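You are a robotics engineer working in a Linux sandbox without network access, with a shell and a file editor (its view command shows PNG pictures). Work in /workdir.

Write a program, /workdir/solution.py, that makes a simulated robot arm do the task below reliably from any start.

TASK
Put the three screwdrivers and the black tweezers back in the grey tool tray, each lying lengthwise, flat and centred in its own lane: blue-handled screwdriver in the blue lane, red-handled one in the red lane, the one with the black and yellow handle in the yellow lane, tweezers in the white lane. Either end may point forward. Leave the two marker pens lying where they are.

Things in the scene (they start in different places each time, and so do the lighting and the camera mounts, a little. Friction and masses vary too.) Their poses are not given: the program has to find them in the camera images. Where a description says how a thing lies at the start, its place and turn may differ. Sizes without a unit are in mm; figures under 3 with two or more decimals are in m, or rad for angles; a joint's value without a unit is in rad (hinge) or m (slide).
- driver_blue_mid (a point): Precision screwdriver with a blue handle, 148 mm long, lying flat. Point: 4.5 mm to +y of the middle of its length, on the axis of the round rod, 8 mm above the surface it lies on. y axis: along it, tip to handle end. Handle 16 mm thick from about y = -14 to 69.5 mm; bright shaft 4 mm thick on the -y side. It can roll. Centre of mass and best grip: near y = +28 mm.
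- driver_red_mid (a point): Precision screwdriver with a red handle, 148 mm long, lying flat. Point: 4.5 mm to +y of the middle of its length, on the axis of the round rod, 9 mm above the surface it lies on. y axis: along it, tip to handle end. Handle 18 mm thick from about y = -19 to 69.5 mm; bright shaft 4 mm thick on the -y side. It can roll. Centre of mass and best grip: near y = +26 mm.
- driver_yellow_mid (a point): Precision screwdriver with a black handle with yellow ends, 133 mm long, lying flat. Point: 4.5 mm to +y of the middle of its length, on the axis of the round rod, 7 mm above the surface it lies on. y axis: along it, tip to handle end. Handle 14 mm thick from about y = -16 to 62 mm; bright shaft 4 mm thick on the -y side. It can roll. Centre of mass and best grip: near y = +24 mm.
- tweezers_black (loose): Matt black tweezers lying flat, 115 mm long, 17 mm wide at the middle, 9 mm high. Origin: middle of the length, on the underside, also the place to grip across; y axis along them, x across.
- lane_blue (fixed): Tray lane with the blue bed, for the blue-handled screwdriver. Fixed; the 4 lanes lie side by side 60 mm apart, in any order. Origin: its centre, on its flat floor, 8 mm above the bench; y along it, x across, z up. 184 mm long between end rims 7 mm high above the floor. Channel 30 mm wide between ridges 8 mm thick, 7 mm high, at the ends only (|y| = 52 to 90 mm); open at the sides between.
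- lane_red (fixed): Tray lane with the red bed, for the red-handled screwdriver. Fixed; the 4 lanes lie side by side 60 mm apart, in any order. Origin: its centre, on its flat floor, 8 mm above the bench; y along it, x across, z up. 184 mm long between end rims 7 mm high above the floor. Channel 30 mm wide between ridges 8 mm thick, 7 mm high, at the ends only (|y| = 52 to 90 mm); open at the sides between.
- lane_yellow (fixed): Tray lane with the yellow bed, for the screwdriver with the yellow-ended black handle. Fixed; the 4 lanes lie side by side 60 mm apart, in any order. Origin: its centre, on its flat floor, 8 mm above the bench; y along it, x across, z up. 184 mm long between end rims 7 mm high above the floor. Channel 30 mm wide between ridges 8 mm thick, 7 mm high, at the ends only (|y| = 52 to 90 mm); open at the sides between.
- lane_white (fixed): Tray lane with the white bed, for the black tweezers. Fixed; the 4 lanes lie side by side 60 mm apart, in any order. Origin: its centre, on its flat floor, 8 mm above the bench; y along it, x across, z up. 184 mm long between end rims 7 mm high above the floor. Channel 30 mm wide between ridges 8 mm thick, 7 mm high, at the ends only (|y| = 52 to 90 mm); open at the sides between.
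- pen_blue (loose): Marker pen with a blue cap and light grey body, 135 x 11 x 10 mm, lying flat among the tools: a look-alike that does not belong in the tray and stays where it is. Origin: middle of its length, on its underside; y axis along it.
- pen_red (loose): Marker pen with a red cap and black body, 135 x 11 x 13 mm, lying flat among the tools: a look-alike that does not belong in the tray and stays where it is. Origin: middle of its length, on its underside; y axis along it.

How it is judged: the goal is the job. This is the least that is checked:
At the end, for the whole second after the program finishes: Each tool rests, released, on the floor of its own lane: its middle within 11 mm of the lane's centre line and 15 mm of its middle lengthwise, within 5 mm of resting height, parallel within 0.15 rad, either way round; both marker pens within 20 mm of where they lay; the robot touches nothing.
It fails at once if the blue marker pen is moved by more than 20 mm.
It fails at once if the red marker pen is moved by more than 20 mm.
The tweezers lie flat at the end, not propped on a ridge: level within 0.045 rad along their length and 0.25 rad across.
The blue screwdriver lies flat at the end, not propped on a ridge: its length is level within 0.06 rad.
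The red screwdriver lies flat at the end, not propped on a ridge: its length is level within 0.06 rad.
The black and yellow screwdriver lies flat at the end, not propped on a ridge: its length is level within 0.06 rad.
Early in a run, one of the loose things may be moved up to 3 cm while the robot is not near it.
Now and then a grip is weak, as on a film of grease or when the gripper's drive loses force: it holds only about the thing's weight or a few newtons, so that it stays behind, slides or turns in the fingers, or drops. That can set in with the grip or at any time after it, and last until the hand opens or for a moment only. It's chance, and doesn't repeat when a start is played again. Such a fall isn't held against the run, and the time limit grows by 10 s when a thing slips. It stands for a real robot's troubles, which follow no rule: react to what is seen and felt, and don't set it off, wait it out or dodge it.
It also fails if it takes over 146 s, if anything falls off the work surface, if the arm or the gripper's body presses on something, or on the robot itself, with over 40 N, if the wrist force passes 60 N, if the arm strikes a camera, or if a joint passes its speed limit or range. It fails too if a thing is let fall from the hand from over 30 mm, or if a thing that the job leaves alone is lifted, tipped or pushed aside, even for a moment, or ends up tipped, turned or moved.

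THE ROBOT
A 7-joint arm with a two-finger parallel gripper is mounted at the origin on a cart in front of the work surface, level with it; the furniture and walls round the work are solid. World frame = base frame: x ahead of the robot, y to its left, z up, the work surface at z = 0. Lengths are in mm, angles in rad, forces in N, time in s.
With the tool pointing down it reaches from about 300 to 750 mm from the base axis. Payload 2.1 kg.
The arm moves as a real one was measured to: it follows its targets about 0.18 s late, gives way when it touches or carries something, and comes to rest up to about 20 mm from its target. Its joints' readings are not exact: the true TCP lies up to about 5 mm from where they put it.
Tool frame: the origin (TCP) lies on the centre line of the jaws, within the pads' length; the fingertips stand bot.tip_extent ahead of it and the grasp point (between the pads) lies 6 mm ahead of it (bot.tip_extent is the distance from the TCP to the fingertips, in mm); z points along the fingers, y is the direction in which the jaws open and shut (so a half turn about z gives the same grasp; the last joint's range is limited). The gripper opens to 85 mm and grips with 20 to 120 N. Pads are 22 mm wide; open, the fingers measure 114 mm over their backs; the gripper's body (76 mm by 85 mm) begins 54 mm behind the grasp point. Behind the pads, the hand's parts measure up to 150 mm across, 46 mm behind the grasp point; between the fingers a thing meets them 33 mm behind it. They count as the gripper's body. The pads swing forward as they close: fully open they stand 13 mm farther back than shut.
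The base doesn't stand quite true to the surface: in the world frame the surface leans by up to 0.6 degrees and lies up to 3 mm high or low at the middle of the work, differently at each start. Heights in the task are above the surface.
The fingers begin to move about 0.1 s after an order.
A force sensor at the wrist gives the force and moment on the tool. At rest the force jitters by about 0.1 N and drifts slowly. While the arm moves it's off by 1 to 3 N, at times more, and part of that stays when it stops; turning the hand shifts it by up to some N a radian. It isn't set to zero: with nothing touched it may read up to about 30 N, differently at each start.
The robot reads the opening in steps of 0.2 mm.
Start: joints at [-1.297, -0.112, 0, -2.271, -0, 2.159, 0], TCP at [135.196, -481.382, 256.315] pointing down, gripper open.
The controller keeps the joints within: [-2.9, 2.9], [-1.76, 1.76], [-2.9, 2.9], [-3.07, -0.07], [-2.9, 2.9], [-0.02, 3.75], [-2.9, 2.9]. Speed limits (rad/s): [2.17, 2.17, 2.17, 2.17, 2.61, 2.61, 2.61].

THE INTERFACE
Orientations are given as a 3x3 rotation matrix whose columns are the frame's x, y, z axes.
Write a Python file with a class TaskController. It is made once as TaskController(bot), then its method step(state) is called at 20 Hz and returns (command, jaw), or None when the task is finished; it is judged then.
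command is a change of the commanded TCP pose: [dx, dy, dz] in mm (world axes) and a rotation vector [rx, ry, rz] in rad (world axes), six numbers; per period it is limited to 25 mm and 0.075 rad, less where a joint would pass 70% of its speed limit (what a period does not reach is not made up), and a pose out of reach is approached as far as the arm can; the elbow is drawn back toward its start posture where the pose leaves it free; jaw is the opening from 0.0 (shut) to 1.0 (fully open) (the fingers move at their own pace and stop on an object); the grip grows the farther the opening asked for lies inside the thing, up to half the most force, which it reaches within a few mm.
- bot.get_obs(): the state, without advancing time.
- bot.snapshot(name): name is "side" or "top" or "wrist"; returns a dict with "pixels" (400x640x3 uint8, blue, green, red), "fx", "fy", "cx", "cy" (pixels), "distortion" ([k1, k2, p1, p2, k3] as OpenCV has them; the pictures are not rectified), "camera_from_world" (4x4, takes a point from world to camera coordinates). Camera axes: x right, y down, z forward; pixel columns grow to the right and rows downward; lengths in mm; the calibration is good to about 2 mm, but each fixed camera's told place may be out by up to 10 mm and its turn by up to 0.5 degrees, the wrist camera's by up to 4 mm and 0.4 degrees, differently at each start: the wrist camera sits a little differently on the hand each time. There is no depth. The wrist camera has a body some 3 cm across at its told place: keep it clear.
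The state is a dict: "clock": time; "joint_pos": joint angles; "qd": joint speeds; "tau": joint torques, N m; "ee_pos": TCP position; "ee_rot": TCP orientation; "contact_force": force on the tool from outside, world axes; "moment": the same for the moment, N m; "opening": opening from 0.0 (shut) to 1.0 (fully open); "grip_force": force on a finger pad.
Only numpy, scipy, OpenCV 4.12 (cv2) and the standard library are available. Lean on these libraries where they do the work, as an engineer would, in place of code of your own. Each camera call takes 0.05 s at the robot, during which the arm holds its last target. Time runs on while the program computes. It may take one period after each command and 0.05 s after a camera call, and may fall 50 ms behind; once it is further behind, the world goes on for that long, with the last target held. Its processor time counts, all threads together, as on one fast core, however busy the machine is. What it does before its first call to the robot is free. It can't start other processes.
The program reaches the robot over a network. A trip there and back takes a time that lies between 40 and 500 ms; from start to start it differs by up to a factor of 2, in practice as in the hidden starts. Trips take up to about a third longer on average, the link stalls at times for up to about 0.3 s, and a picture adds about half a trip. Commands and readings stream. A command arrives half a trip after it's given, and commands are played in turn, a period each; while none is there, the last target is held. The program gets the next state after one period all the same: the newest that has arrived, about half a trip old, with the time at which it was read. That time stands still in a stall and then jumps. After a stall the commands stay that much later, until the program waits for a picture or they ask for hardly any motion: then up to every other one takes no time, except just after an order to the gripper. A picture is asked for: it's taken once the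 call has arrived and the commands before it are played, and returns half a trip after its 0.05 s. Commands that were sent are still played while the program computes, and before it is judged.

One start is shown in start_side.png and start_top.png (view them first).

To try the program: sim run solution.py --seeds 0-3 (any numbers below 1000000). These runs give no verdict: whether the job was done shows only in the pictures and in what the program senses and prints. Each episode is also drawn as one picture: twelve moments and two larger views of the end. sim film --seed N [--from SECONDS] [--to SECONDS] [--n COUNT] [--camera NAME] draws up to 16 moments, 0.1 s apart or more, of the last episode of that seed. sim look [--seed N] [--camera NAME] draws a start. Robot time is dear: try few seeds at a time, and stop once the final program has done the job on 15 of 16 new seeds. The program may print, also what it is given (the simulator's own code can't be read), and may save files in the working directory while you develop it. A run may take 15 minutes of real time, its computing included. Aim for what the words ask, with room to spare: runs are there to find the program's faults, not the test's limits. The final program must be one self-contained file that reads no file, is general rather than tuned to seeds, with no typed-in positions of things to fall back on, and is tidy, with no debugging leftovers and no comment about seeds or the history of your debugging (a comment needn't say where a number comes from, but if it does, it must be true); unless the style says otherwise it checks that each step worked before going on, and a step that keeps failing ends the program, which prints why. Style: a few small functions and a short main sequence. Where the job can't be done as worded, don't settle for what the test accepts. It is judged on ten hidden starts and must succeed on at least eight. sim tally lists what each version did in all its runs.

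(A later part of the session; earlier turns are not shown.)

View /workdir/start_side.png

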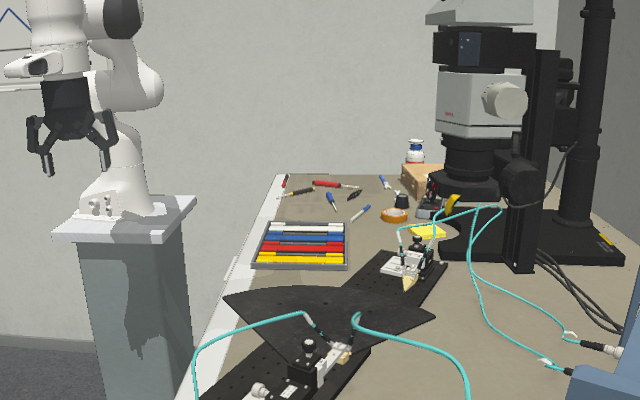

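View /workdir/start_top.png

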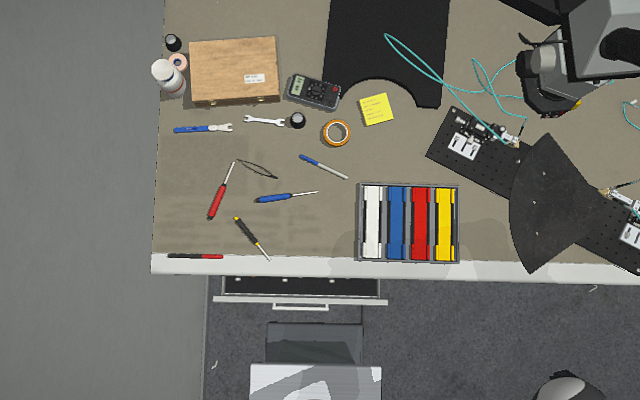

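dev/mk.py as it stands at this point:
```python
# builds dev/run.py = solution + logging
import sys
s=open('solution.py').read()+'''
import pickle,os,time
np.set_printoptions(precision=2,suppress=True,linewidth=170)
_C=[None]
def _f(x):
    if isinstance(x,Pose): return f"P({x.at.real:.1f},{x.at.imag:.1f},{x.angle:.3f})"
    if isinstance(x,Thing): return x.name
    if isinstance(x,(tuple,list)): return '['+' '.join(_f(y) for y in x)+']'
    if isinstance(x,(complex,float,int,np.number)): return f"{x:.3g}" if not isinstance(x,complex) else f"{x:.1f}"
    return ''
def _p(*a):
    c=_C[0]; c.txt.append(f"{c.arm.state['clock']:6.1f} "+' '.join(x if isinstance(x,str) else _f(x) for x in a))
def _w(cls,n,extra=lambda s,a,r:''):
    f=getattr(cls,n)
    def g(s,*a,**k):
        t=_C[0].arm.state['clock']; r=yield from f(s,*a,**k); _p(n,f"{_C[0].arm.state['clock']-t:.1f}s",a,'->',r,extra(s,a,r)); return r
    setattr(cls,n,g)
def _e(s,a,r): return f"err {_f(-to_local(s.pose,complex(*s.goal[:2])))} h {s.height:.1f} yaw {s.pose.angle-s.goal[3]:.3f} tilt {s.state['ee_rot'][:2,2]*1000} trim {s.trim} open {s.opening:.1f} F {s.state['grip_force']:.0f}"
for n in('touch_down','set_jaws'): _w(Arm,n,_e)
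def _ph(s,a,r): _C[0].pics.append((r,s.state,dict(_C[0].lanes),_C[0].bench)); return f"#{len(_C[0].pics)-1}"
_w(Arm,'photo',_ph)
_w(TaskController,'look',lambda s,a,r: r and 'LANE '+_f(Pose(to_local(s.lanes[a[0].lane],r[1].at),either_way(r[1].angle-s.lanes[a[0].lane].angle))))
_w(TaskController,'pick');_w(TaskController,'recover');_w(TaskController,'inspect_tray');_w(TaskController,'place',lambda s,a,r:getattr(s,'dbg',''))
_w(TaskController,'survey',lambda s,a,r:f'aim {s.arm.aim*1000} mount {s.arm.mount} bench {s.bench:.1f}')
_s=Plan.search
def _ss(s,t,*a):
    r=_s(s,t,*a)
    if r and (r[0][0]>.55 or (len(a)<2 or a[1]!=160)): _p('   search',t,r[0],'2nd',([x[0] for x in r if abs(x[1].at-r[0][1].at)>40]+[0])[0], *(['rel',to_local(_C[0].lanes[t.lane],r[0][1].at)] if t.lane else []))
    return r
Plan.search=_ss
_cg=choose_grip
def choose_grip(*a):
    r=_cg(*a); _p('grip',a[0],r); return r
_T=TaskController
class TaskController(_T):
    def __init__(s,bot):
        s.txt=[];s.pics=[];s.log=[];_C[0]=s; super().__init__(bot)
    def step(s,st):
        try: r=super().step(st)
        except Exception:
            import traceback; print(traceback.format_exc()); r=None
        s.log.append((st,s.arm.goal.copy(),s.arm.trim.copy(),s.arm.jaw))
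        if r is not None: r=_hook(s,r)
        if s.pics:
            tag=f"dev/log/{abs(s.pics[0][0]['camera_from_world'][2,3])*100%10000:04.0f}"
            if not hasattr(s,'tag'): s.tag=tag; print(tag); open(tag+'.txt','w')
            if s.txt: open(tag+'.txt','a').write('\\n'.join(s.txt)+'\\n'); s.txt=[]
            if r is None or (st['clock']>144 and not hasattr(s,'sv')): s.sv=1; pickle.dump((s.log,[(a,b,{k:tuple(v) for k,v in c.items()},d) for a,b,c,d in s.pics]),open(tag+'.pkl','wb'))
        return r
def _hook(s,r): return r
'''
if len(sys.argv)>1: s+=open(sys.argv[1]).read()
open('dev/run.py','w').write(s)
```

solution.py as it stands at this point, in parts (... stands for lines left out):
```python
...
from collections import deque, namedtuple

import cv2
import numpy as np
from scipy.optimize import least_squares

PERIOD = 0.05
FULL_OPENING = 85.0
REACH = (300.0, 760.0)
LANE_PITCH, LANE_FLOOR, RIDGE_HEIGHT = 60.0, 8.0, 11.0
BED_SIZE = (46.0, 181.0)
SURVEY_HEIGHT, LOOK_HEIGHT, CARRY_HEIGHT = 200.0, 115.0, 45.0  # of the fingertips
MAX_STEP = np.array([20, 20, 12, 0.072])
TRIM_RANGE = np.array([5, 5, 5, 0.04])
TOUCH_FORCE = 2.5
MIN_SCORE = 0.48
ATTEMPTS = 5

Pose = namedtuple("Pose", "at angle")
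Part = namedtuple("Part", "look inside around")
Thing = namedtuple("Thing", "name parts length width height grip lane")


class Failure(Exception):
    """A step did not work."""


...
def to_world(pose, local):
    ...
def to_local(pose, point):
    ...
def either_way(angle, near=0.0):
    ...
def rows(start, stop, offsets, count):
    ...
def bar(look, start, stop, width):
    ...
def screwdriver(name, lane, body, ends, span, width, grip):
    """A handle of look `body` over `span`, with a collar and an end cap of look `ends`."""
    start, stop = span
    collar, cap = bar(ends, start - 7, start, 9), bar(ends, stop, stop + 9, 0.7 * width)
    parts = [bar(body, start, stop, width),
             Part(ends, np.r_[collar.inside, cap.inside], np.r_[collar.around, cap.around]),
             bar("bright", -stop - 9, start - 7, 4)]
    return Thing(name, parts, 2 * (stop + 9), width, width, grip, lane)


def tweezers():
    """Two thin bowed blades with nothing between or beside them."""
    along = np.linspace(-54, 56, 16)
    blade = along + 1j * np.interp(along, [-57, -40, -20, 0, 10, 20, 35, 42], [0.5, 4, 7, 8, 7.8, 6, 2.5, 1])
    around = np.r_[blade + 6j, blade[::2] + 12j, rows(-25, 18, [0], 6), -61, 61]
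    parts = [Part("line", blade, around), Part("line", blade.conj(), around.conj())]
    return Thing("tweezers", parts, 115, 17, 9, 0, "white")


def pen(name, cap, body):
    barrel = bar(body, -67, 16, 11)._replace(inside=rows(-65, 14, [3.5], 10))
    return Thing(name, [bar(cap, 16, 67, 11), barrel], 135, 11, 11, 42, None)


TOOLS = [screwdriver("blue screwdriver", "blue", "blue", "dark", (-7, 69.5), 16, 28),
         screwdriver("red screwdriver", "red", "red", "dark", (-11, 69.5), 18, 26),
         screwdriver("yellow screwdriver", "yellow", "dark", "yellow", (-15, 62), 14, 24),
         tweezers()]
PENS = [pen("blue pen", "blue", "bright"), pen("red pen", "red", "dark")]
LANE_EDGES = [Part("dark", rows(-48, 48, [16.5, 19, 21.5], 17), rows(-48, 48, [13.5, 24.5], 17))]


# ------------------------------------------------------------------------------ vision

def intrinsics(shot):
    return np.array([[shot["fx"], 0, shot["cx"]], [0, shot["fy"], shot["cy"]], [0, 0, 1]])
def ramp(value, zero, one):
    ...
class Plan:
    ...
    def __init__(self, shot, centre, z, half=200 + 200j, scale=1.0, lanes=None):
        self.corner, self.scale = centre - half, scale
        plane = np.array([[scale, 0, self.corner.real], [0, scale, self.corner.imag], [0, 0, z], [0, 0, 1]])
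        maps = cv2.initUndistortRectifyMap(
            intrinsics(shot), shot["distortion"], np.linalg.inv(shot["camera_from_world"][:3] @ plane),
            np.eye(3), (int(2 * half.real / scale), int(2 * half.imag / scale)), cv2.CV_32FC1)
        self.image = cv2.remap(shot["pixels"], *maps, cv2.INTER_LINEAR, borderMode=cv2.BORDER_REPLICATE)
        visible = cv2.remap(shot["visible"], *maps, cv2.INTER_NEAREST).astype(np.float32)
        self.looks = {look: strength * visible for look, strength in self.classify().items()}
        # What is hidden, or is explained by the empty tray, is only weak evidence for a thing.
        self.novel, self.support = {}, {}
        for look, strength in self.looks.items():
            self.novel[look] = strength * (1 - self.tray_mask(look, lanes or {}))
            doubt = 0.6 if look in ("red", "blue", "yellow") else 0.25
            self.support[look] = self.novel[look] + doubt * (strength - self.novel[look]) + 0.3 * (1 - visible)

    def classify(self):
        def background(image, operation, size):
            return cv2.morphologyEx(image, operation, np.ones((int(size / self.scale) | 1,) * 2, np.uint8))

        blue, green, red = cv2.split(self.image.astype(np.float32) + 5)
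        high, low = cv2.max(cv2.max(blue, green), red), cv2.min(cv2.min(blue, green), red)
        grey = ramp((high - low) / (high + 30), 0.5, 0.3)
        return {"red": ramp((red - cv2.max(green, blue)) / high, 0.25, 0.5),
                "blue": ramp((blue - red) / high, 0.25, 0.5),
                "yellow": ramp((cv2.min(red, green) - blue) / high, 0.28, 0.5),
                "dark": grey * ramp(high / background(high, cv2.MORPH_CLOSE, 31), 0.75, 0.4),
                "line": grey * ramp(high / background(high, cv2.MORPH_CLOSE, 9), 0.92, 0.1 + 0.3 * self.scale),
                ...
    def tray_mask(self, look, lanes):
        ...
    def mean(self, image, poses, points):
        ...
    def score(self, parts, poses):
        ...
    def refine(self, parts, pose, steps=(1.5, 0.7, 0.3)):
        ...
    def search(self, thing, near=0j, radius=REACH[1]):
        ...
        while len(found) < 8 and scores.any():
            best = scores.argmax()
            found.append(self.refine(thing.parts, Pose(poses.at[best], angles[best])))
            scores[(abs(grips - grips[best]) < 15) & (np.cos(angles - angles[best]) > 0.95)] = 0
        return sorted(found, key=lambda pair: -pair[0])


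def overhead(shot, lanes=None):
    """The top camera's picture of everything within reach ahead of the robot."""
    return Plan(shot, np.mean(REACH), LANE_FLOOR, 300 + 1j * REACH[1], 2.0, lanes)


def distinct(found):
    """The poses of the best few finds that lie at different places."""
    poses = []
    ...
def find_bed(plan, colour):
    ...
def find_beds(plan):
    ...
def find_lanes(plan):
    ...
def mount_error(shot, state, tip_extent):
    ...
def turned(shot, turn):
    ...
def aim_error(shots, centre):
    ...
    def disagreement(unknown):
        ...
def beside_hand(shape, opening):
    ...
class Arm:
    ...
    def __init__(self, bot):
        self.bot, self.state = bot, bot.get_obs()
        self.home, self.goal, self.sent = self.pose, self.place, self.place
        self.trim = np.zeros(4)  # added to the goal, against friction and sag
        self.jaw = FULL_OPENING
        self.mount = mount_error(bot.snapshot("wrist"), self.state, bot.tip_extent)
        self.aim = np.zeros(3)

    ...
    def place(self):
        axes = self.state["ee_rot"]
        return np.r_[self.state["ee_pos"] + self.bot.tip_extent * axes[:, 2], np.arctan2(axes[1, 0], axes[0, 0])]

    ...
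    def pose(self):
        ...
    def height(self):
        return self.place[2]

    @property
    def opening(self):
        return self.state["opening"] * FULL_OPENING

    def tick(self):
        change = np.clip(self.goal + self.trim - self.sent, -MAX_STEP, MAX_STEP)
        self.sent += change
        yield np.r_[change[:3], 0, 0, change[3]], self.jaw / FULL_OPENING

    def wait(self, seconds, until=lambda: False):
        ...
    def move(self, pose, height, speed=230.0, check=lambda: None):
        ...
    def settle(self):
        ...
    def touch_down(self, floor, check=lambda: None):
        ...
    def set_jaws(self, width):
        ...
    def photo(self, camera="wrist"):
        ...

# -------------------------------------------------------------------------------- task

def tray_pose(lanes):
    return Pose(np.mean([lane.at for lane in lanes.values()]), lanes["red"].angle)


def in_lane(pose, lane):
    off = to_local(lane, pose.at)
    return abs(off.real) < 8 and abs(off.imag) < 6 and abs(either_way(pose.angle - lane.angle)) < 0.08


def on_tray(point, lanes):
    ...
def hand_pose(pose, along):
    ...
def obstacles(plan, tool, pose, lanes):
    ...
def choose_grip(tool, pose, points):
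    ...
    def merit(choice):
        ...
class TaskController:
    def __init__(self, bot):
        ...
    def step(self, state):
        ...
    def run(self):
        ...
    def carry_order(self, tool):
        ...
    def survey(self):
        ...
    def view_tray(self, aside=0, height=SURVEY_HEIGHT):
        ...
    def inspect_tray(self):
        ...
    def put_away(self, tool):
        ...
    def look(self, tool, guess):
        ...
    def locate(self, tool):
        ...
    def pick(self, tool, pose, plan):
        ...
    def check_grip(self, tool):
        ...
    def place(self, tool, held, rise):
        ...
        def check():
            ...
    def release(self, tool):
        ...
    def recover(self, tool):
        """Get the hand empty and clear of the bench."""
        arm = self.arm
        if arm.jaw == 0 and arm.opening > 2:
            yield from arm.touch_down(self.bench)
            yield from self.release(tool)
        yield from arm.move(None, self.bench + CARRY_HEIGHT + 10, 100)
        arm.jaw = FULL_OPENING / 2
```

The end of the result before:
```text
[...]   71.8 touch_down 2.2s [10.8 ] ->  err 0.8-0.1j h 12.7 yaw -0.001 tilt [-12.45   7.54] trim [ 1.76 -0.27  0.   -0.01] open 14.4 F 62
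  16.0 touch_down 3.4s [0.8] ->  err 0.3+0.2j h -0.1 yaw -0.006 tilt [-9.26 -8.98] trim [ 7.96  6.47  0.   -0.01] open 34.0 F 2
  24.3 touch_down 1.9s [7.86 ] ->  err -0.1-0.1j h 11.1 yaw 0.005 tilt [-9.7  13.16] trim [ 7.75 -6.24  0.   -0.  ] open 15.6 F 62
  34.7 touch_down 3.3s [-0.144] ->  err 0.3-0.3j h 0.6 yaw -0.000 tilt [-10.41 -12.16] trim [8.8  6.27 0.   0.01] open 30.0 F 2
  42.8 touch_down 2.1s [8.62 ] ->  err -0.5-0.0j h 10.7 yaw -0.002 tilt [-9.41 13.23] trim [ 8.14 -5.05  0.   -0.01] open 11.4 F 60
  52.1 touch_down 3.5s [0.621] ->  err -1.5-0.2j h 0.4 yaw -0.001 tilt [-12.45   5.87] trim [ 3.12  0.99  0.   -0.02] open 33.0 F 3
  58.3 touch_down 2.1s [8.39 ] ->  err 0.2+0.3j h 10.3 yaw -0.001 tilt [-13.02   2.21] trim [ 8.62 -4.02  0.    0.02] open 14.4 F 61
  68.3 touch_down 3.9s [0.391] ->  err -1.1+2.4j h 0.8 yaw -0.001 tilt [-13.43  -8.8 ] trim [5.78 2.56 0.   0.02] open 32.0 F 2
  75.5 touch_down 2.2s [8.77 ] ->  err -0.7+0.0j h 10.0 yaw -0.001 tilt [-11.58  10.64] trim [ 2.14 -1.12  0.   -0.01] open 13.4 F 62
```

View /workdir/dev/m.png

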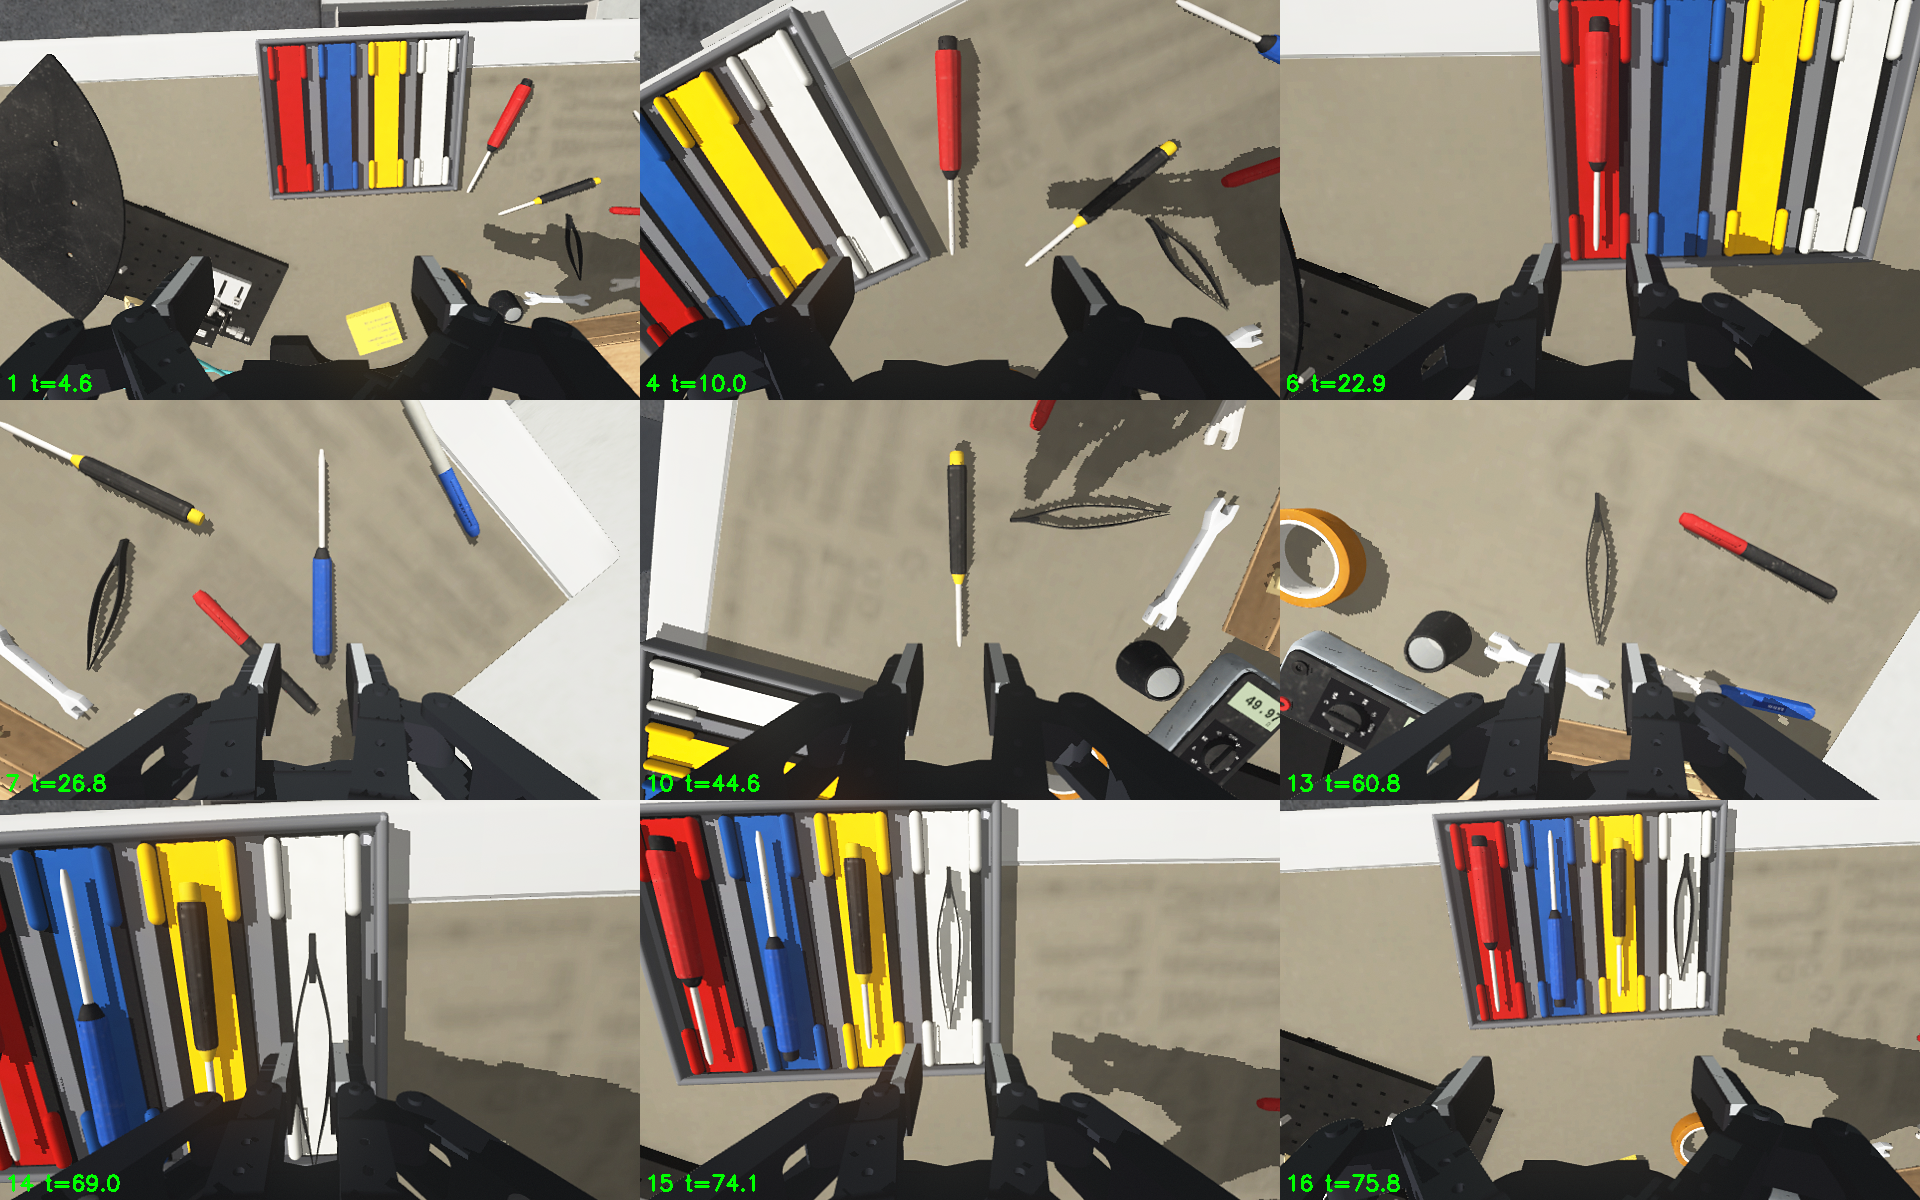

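```bash
cd /workdir; cat > dev/t2.py <<'E'
import sys,pickle,glob,types
import numpy as np,cv2
src=open('solution.py').read()
L='"line": grey * ramp(high / background(high, cv2.MORPH_CLOSE, 9), 0.92, 0.1 + 0.3 * self.scale)'
A='np.r_[blade + 6j, blade[::2] + 12j, rows(-25, 18, [0], 6), -61, 61]'
assert L in src and A in src
V={'base':src,
'ramp.55':src.replace('0.1 + 0.3 * self.scale','0.4 + 0.15 * self.scale'),
'ramp.7':src.replace('0.1 + 0.3 * self.scale','0.7'),
'r55+far':src.replace('0.1 + 0.3 * self.scale','0.4 + 0.15 * self.scale').replace(A,'np.r_[blade + 7j, blade + 13j, rows(-20, 15, [0], 4), -61, 61]'),
}
for n,s in V.items():
    m=types.ModuleType('m'); exec(s,m.__dict__); print(n)
    for f in sorted(glob.glob('dev/log/*.pkl')):
        log,pics=pickle.load(open(f,'rb')); out=[]
        for sh,st,l,b in pics[2:]:
            if st['ee_pos'][2]<100: continue
            l={k:m.Pose(*v) for k,v in l.items()}; c=complex(*(st['ee_pos']-30*st['ee_rot'][:,0])[:2])
            r=m.Plan(sh,c,b+5+8*m.on_tray(c,l),lanes=l).search(m.TOOLS[3],c,180)
            out.append(f"{r[0][0]:.2f}{'*' if abs(r[0][1].at-c)<25 else ' '}" if r else '  -  ')
        print(f,' '.join(out))
E
python3 dev/t2.py
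```

```text
base
dev/log/0417.pkl 0.65  0.45  0.86  0.48  0.93  0.45  0.83* 0.68* 0.91 
dev/log/1350.pkl 0.34  0.46  0.41  0.44  0.56  0.50  0.77* 0.69* 0.32  0.94  0.80 
dev/log/2898.pkl 0.35  0.43  0.37  0.33  0.72  0.42  0.65  0.44  0.62* 0.44  0.90 
dev/log/3040.pkl 0.42  0.97  0.40  0.50  0.36  0.48  0.78* 0.79* 0.36  0.96  0.80 
dev/log/3375.pkl 0.38  0.37  0.63  0.46  0.71  0.47  0.49  0.46  0.84* 0.77* 0.96 
ramp.55
dev/log/0417.pkl 0.65  0.48  0.86  0.52  0.96  0.53  0.87* 0.74* 0.95 
dev/log/1350.pkl 0.41  0.47  0.45  0.45  0.57  0.51  0.86* 0.77* 0.33  0.96  0.87 
dev/log/2898.pkl 0.39  0.53  0.41  0.38  0.65  0.50  0.85  0.47  0.85* 0.63* 0.95 
dev/log/3040.pkl 0.43  0.99  0.45  0.51  0.38  0.48  0.85* 0.86* 0.40  0.97  0.87 
dev/log/3375.pkl 0.41  0.43  0.63  0.46  0.71  0.49  0.57  0.48  0.89* 0.84* 0.99 
ramp.7
dev/log/0417.pkl 0.65  0.48  0.87  0.53  0.97  0.54  0.90* 0.79* 0.97 
dev/log/1350.pkl 0.42  0.49  0.48  0.47  0.58  0.52  0.91* 0.83* 0.35  0.98  0.93 
dev/log/2898.pkl 0.46  0.56  0.43  0.41  0.72  0.58  0.92  0.54  0.96* 0.81* 0.96 
dev/log/3040.pkl 0.43  1.00  0.46  0.50  0.41  0.48  0.89* 0.91* 0.44  0.99  0.93 
dev/log/3375.pkl 0.42  0.48  0.63  0.47  0.72  0.50  0.59  0.48  0.94* 0.86* 1.00 
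r55+far
dev/log/0417.pkl 0.67  0.48  0.86  0.53  0.96  0.52  0.87* 0.77* 0.95 
dev/log/1350.pkl 0.42  0.48  0.45  0.46  0.59  0.52  0.86* 0.76* 0.33  0.96  0.87 
dev/log/2898.pkl 0.39  0.54  0.40  0.38  0.78  0.52  0.86  0.47  0.85* 0.69* 0.96 
dev/log/3040.pkl 0.43  0.99  0.46  0.53  0.39  0.49  0.86* 0.86* 0.40  0.96  0.87 
dev/log/3375.pkl 0.41  0.48  0.62  0.46  0.72  0.51  0.60  0.48  0.88* 0.84* 0.99
```

```bash
cd /workdir; python3 - <<'E'
s=open('solution.py').read()
def rep(a,b):
    global s
    assert a in s,a
    s=s.replace(a,b)
rep('0.1 + 0.3 * self.scale','0.7')
rep('''            doubt = 0.6 if look in ("red", "blue", "yellow") else 0.25
            self.support[look] = self.novel[look] + doubt * (strength - self.novel[look]) + 0.3 * (1 - visible)''',
'''            weight = {"dark": 0.25, "bright": 0.25, "line": 0.45}.get(look, 0.6)
            self.support[look] = self.novel[look] + weight * (strength - self.novel[look]) + 0.3 * (1 - visible)''')
rep('"name parts length width height grip lane"','"name parts min_score length width height grip lane"')
rep('Thing(name, parts, 2 *','Thing(name, parts, 0.5, 2 *')
rep('Thing("tweezers", parts, 115','Thing("tweezers", parts, 0.62, 115')
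rep('barrel], 135','barrel], 0.55, 135')
rep('MIN_SCORE = 0.48\n','FIRM_GRIP = 20.0\n')
rep('200.0, 115.0, 45.0','220.0, 120.0, 45.0')
a=s.index('LANE_EDGES ='); s=s[:a]+s[s.index('\n',a)+1:]
rep('''        self.bot, self.state = bot, bot.get_obs()
''','''        self.bot, self.state = bot, bot.get_obs()
        self.mount = mount_error(bot.snapshot("wrist"), self.state, bot.tip_extent)
        self.aim, self.yaw_error = np.zeros(3), 0.0
''')
rep('''        self.jaw = FULL_OPENING
        self.mount = mount_error(bot.snapshot("wrist"), self.state, bot.tip_extent)
        self.aim = np.zeros(3)
''','''        self.jaw = FULL_OPENING
''')
rep('''        return np.r_[self.state["ee_pos"] + self.bot.tip_extent * axes[:, 2], np.arctan2(axes[1, 0], axes[0, 0])]''',
'''        yaw = np.arctan2(axes[1, 0], axes[0, 0]) + self.yaw_error
        return np.r_[self.state["ee_pos"] + self.bot.tip_extent * axes[:, 2], yaw]''')
rep('''    def tick(self):''','''    def correct_aim(self, turn, shot):
        """From now on allow for the hand being turned by `turn`, given in the shot's camera axes."""
        self.aim, self.yaw_error = turn, -turn @ shot["camera_from_world"][:3, 2]
        self.sent[3] += self.yaw_error

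    def tick(self):''')
s=s[:s.index('def in_lane(')]+'''def in_lane(tool, pose, lane):
    """Whether the tool is centred, and so well within the channel that it cannot be up on a ridge."""
    middle, ends = to_local(lane, pose.at), to_local(lane, to_world(pose, tool.length * np.array([-0.5, 0.5])))
    return abs(middle.real) < 8 and abs(middle.imag) < 6 and abs(ends.imag).max() < 8 and np.ptp(ends.imag) < 10


def on_tray(point, lanes):
    off = to_local(tray_pose(lanes), point)
    return abs(off.real) < TRAY_RIM[0] and abs(off.imag) < TRAY_RIM[1]


def obstacles(plan, tool, pose, lanes):
    """Points along the tray's ridges and rims and along the things that lie near the tool."""
    end, side = TRAY_RIM
    points = [to_world(lane, np.r_[rows(56, 86, [19], 7), rows(-86, -56, [19], 7)]) for lane in lanes.values()]
    points.append(to_world(tray_pose(lanes), np.r_[rows(-end, end, [side], 40), 1j * rows(-side, side, [end], 50)]))
    for other in PENS + TOOLS:
        for score, place in plan.search(other, pose.at, 160) if other is not tool else []:
            body = to_world(place, other.grip)
            off = to_local(pose, body)
            is_tool = abs(off.real) < tool.length / 2 and abs(off.imag) < 6
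            is_lane = other.lane is None and on_tray(body, lanes)
            if score > other.min_score and not is_tool and not is_lane:
                points.append(to_world(place, rows(-other.length / 2, other.length / 2, [0], 30)))
                break
    return np.concatenate(points)


def choose_grip(tool, pose, points):
    """Where along the tool to grip and how wide to open, so that the fingers miss the points."""
    local = to_local(pose, points)

    def merit(choice):
        along, width = choice
        gap = np.hypot(np.maximum(abs(local.real - along) - 11, 0), np.maximum(abs(local.imag) - width / 2 - 9, 0))
        return min(gap.min(), 8) - 0.12 * abs(along - tool.grip) + 0.3 * width

    return max(((tool.grip + shift, tool.width + spare) for shift in range(-32, 33, 4) for spare in (16, 12, 8)),
               key=merit)


class TaskController:
    def __init__(self, bot):
        cv2.setNumThreads(1)
        self.arm = Arm(bot)
        self.lanes, self.top_lanes = {}, {}  # colour: pose, by the wrist camera and by the top camera
        self.guesses = {}  # tool name: poses at which to look for it, likeliest first
        self.bench = 0.0  # the bench's height under the tray
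        self.script = self.run()

    def step(self, state):
        self.arm.state = state
        return next(self.script, None)

    def run(self):
        try:
            yield from self.survey(TOOLS)
            yield from self.measure_tray()
            todo = sorted(TOOLS, key=self.carry_order)
            for _ in range(3):
                for tool in todo:
                    yield from self.put_away(tool)
                todo = yield from self.inspect_tray()
                if not todo:
                    print("All four tools lie in their lanes.")
                    return
            raise Failure("not seen in its lane at the end: " + ", ".join(tool.name for tool in todo))
        except Failure as failure:
            print(f"Stopped: {failure}.")

    def put_away(self, tool):
        plan, pose = yield from self.locate(tool)
        attempt = 0
        while not in_lane(tool, pose, self.lanes[tool.lane]):
            attempt += 1
            if attempt > ATTEMPTS:
                raise Failure(f"the {tool.name} could not be put away in {ATTEMPTS} tries")
            try:
                held = yield from self.pick(tool, pose, plan)
                if attempt <= 2:
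                    yield from self.check_seat(tool, held)
                yield from self.place(tool, held)
            except Failure as failure:
                print(f"{tool.name}: {failure}.")
                yield from self.recover(tool)
            plan, pose = yield from self.locate(tool)

    def carry_order(self, tool):
        """Farthest lane first, so that no tool is carried over another in the tray."""
        heap = np.mean([poses[0].at for poses in self.guesses.values() if poses])
        return -abs(self.lanes[tool.lane].at - heap)

    def floor(self, point):
        return self.bench + LANE_FLOOR * on_tray(point, self.lanes)

    def survey(self, tools):
        """With the arm out of the way, find the tray and the tools roughly."""
        shot = yield from self.arm.photo("top")
        self.top_lanes = self.top_lanes or find_lanes(overhead(shot))
        plan = overhead(shot, self.top_lanes)
        self.guesses.update({tool.name: distinct(plan.search(tool)) for tool in tools})

    def view_tray(self, lanes, aside=0, height=SURVEY_HEIGHT):
        tray = tray_pose(lanes)
        self.arm.jaw = FULL_OPENING
        yield from self.arm.move(Pose(to_world(tray, 42 + 1j * aside), tray.angle), height)
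        return (yield from self.arm.photo())

    def measure_tray(self):
        """Three views of the tray give the lanes, the bench's height and the error in the hand's aim."""
        shots, lanes, centre = [], self.top_lanes, tray_pose(self.top_lanes).at
        for aside, height in ((-60, SURVEY_HEIGHT + 120), (-80, SURVEY_HEIGHT), (80, SURVEY_HEIGHT)):
            shots.append((yield from self.view_tray(lanes, aside, height)))
            lanes = find_lanes(Plan(shots[-1], centre, RIDGE_HEIGHT))
        turn, self.bench = aim_error(shots, centre)
        self.arm.correct_aim(turn, shots[-1])
        shots[-1]["camera_from_world"] = turned(shots[-1], turn)
        self.lanes = find_lanes(Plan(shots[-1], centre, self.bench + RIDGE_HEIGHT))

    def inspect_tray(self):
        """The tools that are not seen lying properly in their lanes."""
        shot, wrong = (yield from self.view_tray(self.lanes)), []
        for tool in TOOLS:
            lane = self.lanes[tool.lane]
            plan = Plan(shot, lane.at, self.floor(lane.at) + tool.height / 2, lanes=self.lanes)
            pose = plan.find(tool, lane.at, 50)
            if pose is None or not in_lane(tool, pose, lane):
                wrong.append(tool)
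        return wrong

    def look(self, tool, guess):
        """Measure the tool from straight above it. Returns (plan, pose), or None if it is not there."""
        for _ in range(3):
            yaw = either_way(guess.angle, np.angle(guess.at) / 2)  # keeps the last joint well within range
            at = to_world(Pose(guess.at, yaw), 30)
            yield from self.arm.move(Pose(at * min(1, LOOK_REACH / abs(at)), yaw), self.bench + LOOK_HEIGHT)
            shot = yield from self.arm.photo()
            plan = Plan(shot, guess.at, self.floor(guess.at) + tool.height / 2, lanes=self.lanes)
            pose = plan.find(tool, guess.at, 180)
            if pose is None:
                return None
            if abs(pose.at - guess.at) < 45 and abs(either_way(pose.angle - guess.angle)) < 0.4:
                break
            guess = pose
        self.guesses[tool.name] = [pose]
        return plan, pose

    def locate(self, tool):
        """Look where the tool should be; failing that, clear the view and ask the top camera."""
        for again in (False, True):
            if again:
                yield from self.arm.move(self.arm.home, SURVEY_HEIGHT)
                yield from self.survey([tool])
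            for guess in self.guesses[tool.name]:
                seen = yield from self.look(tool, guess)
                if seen:
                    return seen
        raise Failure(f"the {tool.name} cannot be found")

    def pick(self, tool, pose, plan):
        """Grip the tool and lift it. Returns its pose in the hand."""
        arm = self.arm
        along, arm.jaw = choose_grip(tool, pose, obstacles(plan, tool, pose, self.lanes))
        hand = Pose(to_world(pose, along), either_way(pose.angle, arm.goal[3]))
        floor = self.floor(hand.at)
        yield from arm.move(hand, floor + 70, speed=150)
        yield from arm.touch_down(floor)
        if arm.height > floor + 12:
            raise Failure("the fingers landed on something")
        arm.goal[2] += 1.5  # takes the load off the fingertips
        yield from arm.set_jaws(0)
        if abs(arm.opening - tool.width) > 6:
            raise Failure("the fingers did not close on it")
        held = Pose(to_local(arm.pose, pose.at).real, pose.angle - hand.angle)
        yield from arm.move(None, arm.height + CARRY_HEIGHT, 80, lambda: self.check_held(tool, held))
        return held

    def check_held(self, tool, held):
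        """Make sure the tool is still between the fingers, and keep track of where it would fall."""
        if self.arm.opening < tool.width - 8:
            raise Failure("it slipped out of the fingers")
        hand = self.arm.pose
        self.guesses[tool.name] = [Pose(to_world(hand, held.at), hand.angle + held.angle)]

    def check_seat(self, tool, held):
        """Before carrying: the grip is firm, and the tool has not slid or swung in the fingers."""
        shot = yield from self.arm.photo()
        self.check_held(tool, held)
        if self.arm.state["grip_force"] < FIRM_GRIP:
            raise Failure("the grip is weak")
        expected = self.guesses[tool.name][0]
        plan = Plan(shot, expected.at, self.arm.height + tool.height / 2, 110 + 110j, lanes=self.lanes)
        score, pose = plan.refine(tool.parts, expected)
        self.dbg = score, to_local(expected, pose.at)
        if score < 0.35 or abs(to_local(expected, pose.at).real) > 7:
            raise Failure("it has shifted in the fingers")

    def place(self, tool, held):
        """Carry the tool over its lane, set it down and let go."""
        arm, lane = self.arm, self.lanes[tool.lane]
        hand = Pose(to_world(lane, -held.at), lane.angle)
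        yield from arm.move(hand, self.bench + CARRY_HEIGHT + 5, 180, lambda: self.check_held(tool, held))
        yield from arm.wait(0.3)
        yield from arm.touch_down(self.floor(lane.at), lambda: self.check_held(tool, held))
        yield from self.release(tool)

    def release(self, tool):
        yield from self.arm.set_jaws(max(self.arm.opening + 6, tool.width + 12))
        yield from self.arm.move(None, self.bench + CARRY_HEIGHT, 100)

    def recover(self, tool):
        """Get the hand empty and clear of the bench."""
        arm = self.arm
        if arm.jaw == 0 and arm.opening > 2:
            yield from arm.settle()
        if arm.jaw == 0 and arm.opening > 2:
            yield from arm.touch_down(self.floor(arm.pose.at))
            yield from self.release(tool)
        yield from arm.move(None, self.bench + CARRY_HEIGHT + 10, 100)
        arm.jaw = FULL_OPENING
'''
rep('''        if arm.jaw == 0 and arm.opening > 2:
            yield from arm.settle()
''','''        yield from arm.wait(0.3)
''')
rep('BED_SIZE =','TRAY_RIM = (96.0, 122.0)  # from the tray\'s middle, along the lanes and across them\nBED_SIZE =')
rep('REACH = (300.0, 760.0)','REACH, LOOK_REACH = (300.0, 780.0), 740.0')
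rep('''

def overhead(''','''
    def find(self, thing, near, radius):
        """The thing's pose, or None if it is not seen well enough."""
        return next((pose for score, pose in self.search(thing, near, radius) if score > thing.min_score), None)


def overhead(''')
open('solution.py','w').write(s)
m=open('dev/mk.py').read().replace("'survey',lambda","'measure_tray',lambda").replace("_w(TaskController,'place',lambda","_w(TaskController,'check_seat',lambda").replace("('touch_down','set_jaws')","('touch_down',)")
open('dev/mk.py','w').write(m)
t=open('dev/t2.py').read(); t=t[:t.index("L='")]+"V={'cur':src}\n"+t[t.index("for n,s in V"):].replace("m.TOOLS[3]","m.TOOLS[int(sys.argv[1])]")
open('dev/t2.py','w').write(t)
E
for i in 0 1 2 3; do python3 dev/t2.py $i; done; OPENBLAS_NUM_THREADS=1 python3 dev/t1.py | cut -c1-52 | paste - -
python3 dev/mk.py; time sim run dev/run.py --seeds 23-26; cat > dev/show.sh <<'E'
for f in $(ls -t dev/log/*.txt | head -$1); do echo $f; grep "look\|measure\|seat\|recover\|grip\|inspect" $f | sed 's/ screwdriver//;s/-> \[ P([^)]*)\]//' ; tail -5 $f | head -4| sed 's/screwdriver//'; done
E
sh dev/show.sh 4
```

```text
cur
dev/log/0417.pkl 0.28  0.48  0.79* 0.75*   -   0.76    -   0.76  0.80 
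dev/log/1350.pkl 0.46  0.49    -   0.45  0.85  0.45    -   0.48  0.93* 0.81* 0.80 
dev/log/2898.pkl 0.47  0.50    -   0.47  0.73* 0.68*   -   0.70    -   0.71  0.74 
dev/log/3040.pkl 0.47  0.48  0.37  0.40  0.41  0.47  0.46  0.49  0.78* 0.74* 0.77 
dev/log/3375.pkl 0.45  0.92  0.74  0.48  0.85* 0.70* 0.30  0.75    -   0.76  0.76 
cur
dev/log/0417.pkl 0.61* 0.72* 0.40  0.70    -   0.75  0.40  0.57  0.73 
dev/log/1350.pkl 0.44  0.49  0.67* 0.67* 0.46  0.67  0.43  0.73  0.29  0.69  0.75 
dev/log/2898.pkl 0.48  0.85  0.76* 0.67* 0.41  0.69  0.35  0.72  0.43  0.50  0.74 
dev/log/3040.pkl 0.44  0.50  0.70* 0.67*   -   0.68    -   0.67  0.43  0.67  0.77 
dev/log/3375.pkl 0.45  0.81  0.73* 0.64* 0.38  0.66    -   0.65  0.35  0.61  0.69 
cur
dev/log/0417.pkl 0.40  0.44  0.42  0.41  0.96* 0.81* 0.40  0.81  0.80 
dev/log/1350.pkl 0.42  0.45  0.78  0.40  0.88  0.65* 0.25  0.82  0.31  0.83  0.79 
dev/log/2898.pkl 0.41  0.40  0.82  0.43  0.82  0.45  0.86* 0.79* 0.32  0.81  0.78 
dev/log/3040.pkl 0.40  0.48  0.88  0.42  0.94* 0.77* 0.34  0.81  0.40  0.82  0.81 
dev/log/3375.pkl 0.41  0.38  0.35  0.42  0.44  0.42  0.93* 0.80* 0.38  0.81  0.80 
cur
dev/log/0417.pkl 0.65  0.48  0.87  0.60  0.97  0.59  0.90* 0.79* 0.97 
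dev/log/1350.pkl 0.42  0.53  0.48  0.47  0.58  0.55  0.91* 0.83* 0.35  0.98  0.93 
dev/log/2898.pkl 0.46  0.58  0.45  0.42  0.72  0.58  0.92  0.54  0.96* 0.81* 0.96 
dev/log/3040.pkl 0.46  1.00  0.46  0.50  0.41  0.57  0.89* 0.91* 0.44  0.99  0.93 
dev/log/3375.pkl 0.49  0.50  0.63  0.50  0.72  0.57  0.59  0.57  0.94* 0.86* 1.00 
0  B 0.82/0.38 R 0.81/0.39 Y 0.76/0.30 T 0.93/0.56 b	1  B 0.80/0.38 R 0.78/0.39 Y 0.79/0.37 T 0.86/0.53 b
2  B 0.75/0.39 R 0.76/0.40 Y 0.79/0.31 T 0.83/0.54 b	3  B 0.79/0.40 R 0.76/0.41 Y 0.67/0.28 T 0.68/0.55 b
4  B 0.83/0.40 R 0.82/0.38 Y 0.77/0.37 T 0.95/0.52 b	5  B 0.76/0.39 R 0.79/0.39 Y 0.79/0.34 T 0.85/0.53 b
6  B 0.70/0.39 R 0.81/0.36 Y 0.70/0.30 T 0.86/0.51 b	7  B 0.82/0.40 R 0.83/0.40 Y 0.81/0.30 T 0.92/0.54 b
8  B 0.82/0.39 R 0.81/0.38 Y 0.60/0.28 T 0.84/0.54 b	9  B 0.75/0.39 R 0.78/0.40 Y 0.77/0.35 T 0.90/0.55 b
10  B 0.74/0.39 R 0.75/0.37 Y 0.68/0.30 T 0.74/0.55 	11  B 0.80/0.39 R 0.82/0.41 Y 0.73/0.32 T 0.68/0.55 
12  B 0.77/0.39 R 0.72/0.39 Y 0.67/0.27 T 0.94/0.52 	13  B 0.75/0.39 R 0.77/0.40 Y 0.73/0.27 T 0.81/0.54 
14  B 0.80/0.41 R 0.83/0.37 Y 0.81/0.35 T 0.89/0.55 	15  B 0.67/0.42 R 0.75/0.38 Y 0.62/0.34 T 0.87/0.53 
16  B 0.80/0.37 R 0.80/0.39 Y 0.79/0.32 T 0.83/0.56 	17  B 0.68/0.36 R 0.73/0.36 Y 0.53/0.28 T 0.78/0.55 
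18  B 0.78/0.40 R 0.84/0.40 Y 0.76/0.32 T 0.95/0.52 	19  B 0.75/0.39 R 0.72/0.39 Y 0.68/0.34 T 0.91/0.53 
20  B 0.76/0.39 R 0.80/0.36 Y 0.75/0.33 T 0.85/0.55 	21  B 0.69/0.37 R 0.73/0.40 Y 0.67/0.30 T 0.87/0.55 
22  B 0.81/0.39 R 0.81/0.40 Y 0.80/0.32 T 0.65/0.54 	23  B 0.75/0.42 R 0.82/0.38 Y 0.72/0.34 T 0.52/0.51 
24  B 0.82/0.37 R 0.83/0.38 Y 0.83/0.33 T 0.94/0.55 	25  B 0.70/0.40 R 0.78/0.39 Y 0.55/0.35 T 0.69/0.51 
26  B 0.77/0.40 R 0.77/0.42 Y 0.77/0.32 T 0.77/0.50 	27  B 0.81/0.40 R 0.81/0.37 Y 0.76/0.32 T 0.90/0.53 
28  B 0.82/0.41 R 0.83/0.40 Y 0.79/0.33 T 0.88/0.52 	29  B 0.80/0.39 R 0.64/0.39 Y 0.80/0.29 T 0.81/0.52 
30  B 0.75/0.39 R 0.79/0.39 Y 0.72/0.32 T 0.78/0.49 	31  B 0.80/0.40 R 0.78/0.38 Y 0.82/0.33 T 0.92/0.53 
seed 23: ran (2.01 s, 0.09 s of it while the program computed)
  peaks (forces smoothed over 0.04 s; joint_speed as a share of its limit): {'wrist_N': 0.06, 'joint_speed': 0.0}
  printed:
    Traceback (most recent call last):
      File "/workdir/dev/run.py", line 683, in step
        try: r=super().step(st)
               ~~~~~~~~~~~~^^^^
      File "/workdir/dev/run.py", line 478, in step
        return next(self.script, None)
      File "/workdir/dev/run.py", line 482, in run
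        yield from self.survey(TOOLS)
      File "/workdir/dev/run.py", line 526, in survey
        self.guesses.update({tool.name: distinct(plan.search(tool)) for tool in tools})
                                                 ~~~~~~~~~~~^^^^^^
      File "/workdir/dev/run.py", line 672, in _ss
        if r and (r[0][0]>.55 or (len(a)<2 or a[1]!=160)): _p('   search',t,r[0],'2nd',([x[0] for x in r if abs(x[1].at-r[0][1].at)>40]+[0])[0], *(['rel',to_local(_C[0].lanes[t.lane],r[0][1].at)] if t.lane else []))
                                                                                                                                                                   ~~~~~~~~~~~^^^^^^^^
    KeyError: 'blue'
    
    dev/log/2615
seed 24: ran (2.04 s, 0.08 s of it while the program computed)
  peaks (forces smoothed over 0.04 s; joint_speed as a share of its limit): {'wrist_N': 0.05, 'joint_speed': 0.0}
  printed:
    Traceback (most recent call last):
      File "/workdir/dev/run.py", line 683, in step
        try: r=super().step(st)
               ~~~~~~~~~~~~^^^^
      File "/workdir/dev/run.py", line 478, in step
        return next(self.script, None)
      File "/workdir/dev/run.py", line 482, in run
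        yield from self.survey(TOOLS)
      File "/workdir/dev/run.py", line 526, in survey
        self.guesses.update({tool.name: distinct(plan.search(tool)) for tool in tools})
                                                 ~~~~~~~~~~~^^^^^^
      File "/workdir/dev/run.py", line 672, in _ss
        if r and (r[0][0]>.55 or (len(a)<2 or a[1]!=160)): _p('   search',t,r[0],'2nd',([x[0] for x in r if abs(x[1].at-r[0][1].at)>40]+[0])[0], *(['rel',to_local(_C[0].lanes[t.lane],r[0][1].at)] if t.lane else []))
                                                                                                                                                                   ~~~~~~~~~~~^^^^^^^^
    KeyError: 'blue'
    
    dev/log/0868
seed 25: ran (2.07 s, 0.09 s of it while the program computed)
  peaks (forces smoothed over 0.04 s; joint_speed as a share of its limit): {'wrist_N': 0.08, 'joint_speed': 0.0}
  printed:
    Traceback (most recent call last):
      File "/workdir/dev/run.py", line 683, in step
        try: r=super().step(st)
               ~~~~~~~~~~~~^^^^
      File "/workdir/dev/run.py", line 478, in step
        return next(self.script, None)
      File "/workdir/dev/run.py", line 482, in run
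        yield from self.survey(TOOLS)
      File "/workdir/dev/run.py", line 526, in survey
        self.guesses.update({tool.name: distinct(plan.search(tool)) for tool in tools})
                                                 ~~~~~~~~~~~^^^^^^
      File "/workdir/dev/run.py", line 672, in _ss
        if r and (r[0][0]>.55 or (len(a)<2 or a[1]!=160)): _p('   search',t,r[0],'2nd',([x[0] for x in r if abs(x[1].at-r[0][1].at)>40]+[0])[0], *(['rel',to_local(_C[0].lanes[t.lane],r[0][1].at)] if t.lane else []))
                                                                                                                                                                   ~~~~~~~~~~~^^^^^^^^
    KeyError: 'blue'
    
    dev/log/2277
seed 26: ran (2.05 s, 0.09 s of it while the program computed)
  peaks (forces smoothed over 0.04 s; joint_speed as a share of its limit): {'wrist_N': 0.05, 'joint_speed': 0.0}
  printed:
    Traceback (most recent call last):
      File "/workdir/dev/run.py", line 683, in step
        try: r=super().step(st)
               ~~~~~~~~~~~~^^^^
      File "/workdir/dev/run.py", line 478, in step
        return next(self.script, None)
      File "/workdir/dev/run.py", line 482, in run
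        yield from self.survey(TOOLS)
      File "/workdir/dev/run.py", line 526, in survey
        self.guesses.update({tool.name: distinct(plan.search(tool)) for tool in tools})
                                                 ~~~~~~~~~~~^^^^^^
      File "/workdir/dev/run.py", line 672, in _ss
        if r and (r[0][0]>.55 or (len(a)<2 or a[1]!=160)): _p('   search',t,r[0],'2nd',([x[0] for x in r if abs(x[1].at-r[0][1].at)>40]+[0])[0], *(['rel',to_local(_C[0].lanes[t.lane],r[0][1].at)] if t.lane else []))
                                                                                                                                                                   ~~~~~~~~~~~^^^^^^^^
    KeyError: 'blue'
    
    dev/log/1138
seed 23 drawn, picture: /workdir/pics/film_20_23.png
seed 24 drawn, picture: /workdir/pics/film_20_24.png
seed 25 drawn, picture: /workdir/pics/film_20_25.png
seed 26 drawn, picture: /workdir/pics/film_20_26.png
4 run
dev/log/2277.txt
   0.7 photo 0.5s [] ->  #0
dev/log/0868.txt
   0.6 photo 0.5s [] ->  #0
dev/log/1138.txt
   0.6 photo 0.5s [] ->  #0
dev/log/2615.txt
   0.6 photo 0.5s [] ->  #0

real	0m30.464s
user	0m0.064s
sys	0m0.003s
```

```bash
cd /workdir; rm dev/log/{2277,0868,1138,2615}.*; sed -i 's/\] if t.lane else/] if t.lane and _C[0].lanes else/' dev/mk.py; python3 - <<'E'
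s=open('solution.py').read()
a=s.index("    collar, cap = bar("); b=s.index('             bar("bright"')
s=s[:a]+"    parts = [bar(body, start, stop, width), bar(ends, start - 7, start, 9), bar(ends, stop, stop + 9, 0.7 * width),\n"+s[b:]
s=s.replace("0.3 * (1 - visible)","0.2 * (1 - visible)")
open('solution.py','w').write(s)
E
for i in 0 1 2 3; do python3 dev/t2.py $i; done; OPENBLAS_NUM_THREADS=1 python3 dev/t1.py | cut -c1-52 | paste - -
```

```text
cur
dev/log/0417.pkl 0.25  0.41  0.79* 0.76*   -   0.75    -   0.77  0.83 
dev/log/1350.pkl 0.47  0.44    -   0.41  0.84  0.42    -   0.42  0.93* 0.84* 0.84 
dev/log/2898.pkl 0.43  0.48    -   0.50  0.63* 0.63*   -   0.68    -   0.69  0.74 
dev/log/3040.pkl 0.47  0.47  0.24  0.38  0.36  0.47  0.46  0.43  0.74* 0.74* 0.80 
dev/log/3375.pkl 0.44  0.93  0.70  0.39  0.86* 0.71* 0.26  0.76    -   0.78  0.80 
cur
dev/log/0417.pkl 0.34  0.69* 0.26  0.67    -   0.72  0.26  0.53  0.74 
dev/log/1350.pkl 0.42  0.48  0.60* 0.65* 0.31  0.63    -   0.74    -   0.51  0.75 
dev/log/2898.pkl 0.46  0.81  0.72* 0.46    -   0.47  0.30  0.68    -   0.51  0.75 
dev/log/3040.pkl 0.40  0.49  0.66* 0.44*   -   0.64    -   0.65    -   0.48  0.77 
dev/log/3375.pkl 0.40* 0.78  0.67* 0.45  0.34  0.54    -   0.59    -   0.49  0.68 
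cur
dev/log/0417.pkl 0.34  0.36  0.35  0.34  0.96* 0.75*   -   0.75  0.74 
dev/log/1350.pkl 0.35  0.45  0.80  0.34  0.87  0.64*   -   0.76  0.22  0.77  0.74 
dev/log/2898.pkl 0.34  0.41  0.85  0.36  0.82  0.38  0.89* 0.73*   -   0.75  0.73 
dev/log/3040.pkl 0.34  0.45  0.88  0.36  0.95* 0.72* 0.24  0.75  0.25  0.76  0.75 
dev/log/3375.pkl 0.34  0.38  0.29  0.36  0.38  0.36  0.94* 0.74* 0.26  0.75  0.74 
cur
dev/log/0417.pkl 0.61  0.43  0.85  0.59  0.97  0.59  0.90* 0.79* 0.97 
dev/log/1350.pkl 0.42  0.53  0.45  0.45  0.52  0.55  0.91* 0.83* 0.35  0.98  0.93 
dev/log/2898.pkl 0.49  0.58  0.44  0.42  0.72  0.56  0.92  0.57  0.96* 0.81* 0.96 
dev/log/3040.pkl 0.46  1.00  0.49  0.46* 0.40  0.57  0.89* 0.91* 0.40  0.99  0.93 
dev/log/3375.pkl 0.49  0.50  0.60  0.50  0.68  0.57  0.59  0.57  0.94* 0.86* 1.00 
0  B 0.80/0.34 R 0.80/0.36 Y 0.73/0.00 T 0.93/0.56 b	1  B 0.78/0.33 R 0.75/0.34 Y 0.78/0.00 T 0.86/0.53 b
2  B 0.74/0.34 R 0.72/0.34 Y 0.77/0.33 T 0.83/0.54 b	3  B 0.76/0.36 R 0.75/0.34 Y 0.70/0.29 T 0.68/0.55 b
4  B 0.82/0.36 R 0.80/0.35 Y 0.74/0.00 T 0.95/0.52 b	5  B 0.77/0.38 R 0.78/0.34 Y 0.76/0.00 T 0.85/0.53 b
6  B 0.68/0.34 R 0.79/0.31 Y 0.66/0.00 T 0.86/0.51 b	7  B 0.80/0.36 R 0.81/0.37 Y 0.80/0.00 T 0.92/0.54 b
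8  B 0.83/0.34 R 0.79/0.35 Y 0.62/0.30 T 0.84/0.54 b	9  B 0.72/0.35 R 0.75/0.34 Y 0.75/0.00 T 0.90/0.55 b
10  B 0.71/0.34 R 0.72/0.32 Y 0.71/0.00 T 0.74/0.55 	11  B 0.79/0.37 R 0.80/0.34 Y 0.70/0.25 T 0.68/0.55 
12  B 0.75/0.35 R 0.74/0.34 Y 0.62/0.00 T 0.94/0.52 	13  B 0.71/0.35 R 0.73/0.35 Y 0.74/0.00 T 0.81/0.54 
14  B 0.81/0.38 R 0.82/0.35 Y 0.80/0.00 T 0.89/0.55 	15  B 0.64/0.37 R 0.73/0.35 Y 0.63/0.00 T 0.87/0.53 
16  B 0.78/0.34 R 0.78/0.34 Y 0.75/0.00 T 0.83/0.56 	17  B 0.67/0.31 R 0.70/0.32 Y 0.55/0.00 T 0.78/0.55 
18  B 0.77/0.37 R 0.81/0.33 Y 0.74/0.00 T 0.95/0.52 	19  B 0.73/0.34 R 0.72/0.33 Y 0.67/0.00 T 0.91/0.53 
20  B 0.72/0.36 R 0.77/0.35 Y 0.75/0.00 T 0.85/0.55 	21  B 0.66/0.36 R 0.70/0.37 Y 0.67/0.00 T 0.87/0.55 
22  B 0.78/0.36 R 0.79/0.37 Y 0.78/0.00 T 0.65/0.54 	23  B 0.71/0.35 R 0.80/0.34 Y 0.71/0.26 T 0.52/0.51 
24  B 0.81/0.32 R 0.81/0.31 Y 0.84/0.30 T 0.94/0.55 	25  B 0.66/0.33 R 0.74/0.31 Y none      T 0.69/0.51 
26  B 0.75/0.36 R 0.73/0.33 Y 0.77/0.00 T 0.77/0.50 	27  B 0.80/0.36 R 0.79/0.33 Y 0.74/0.00 T 0.90/0.53 
28  B 0.81/0.37 R 0.80/0.36 Y 0.77/0.00 T 0.88/0.52 	29  B 0.78/0.34 R 0.67/0.36 Y 0.79/0.00 T 0.81/0.52 
30  B 0.71/0.42 R 0.76/0.34 Y 0.73/0.33 T 0.78/0.49 	31  B 0.78/0.36 R 0.76/0.33 Y 0.81/0.00 T 0.92/0.53
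```

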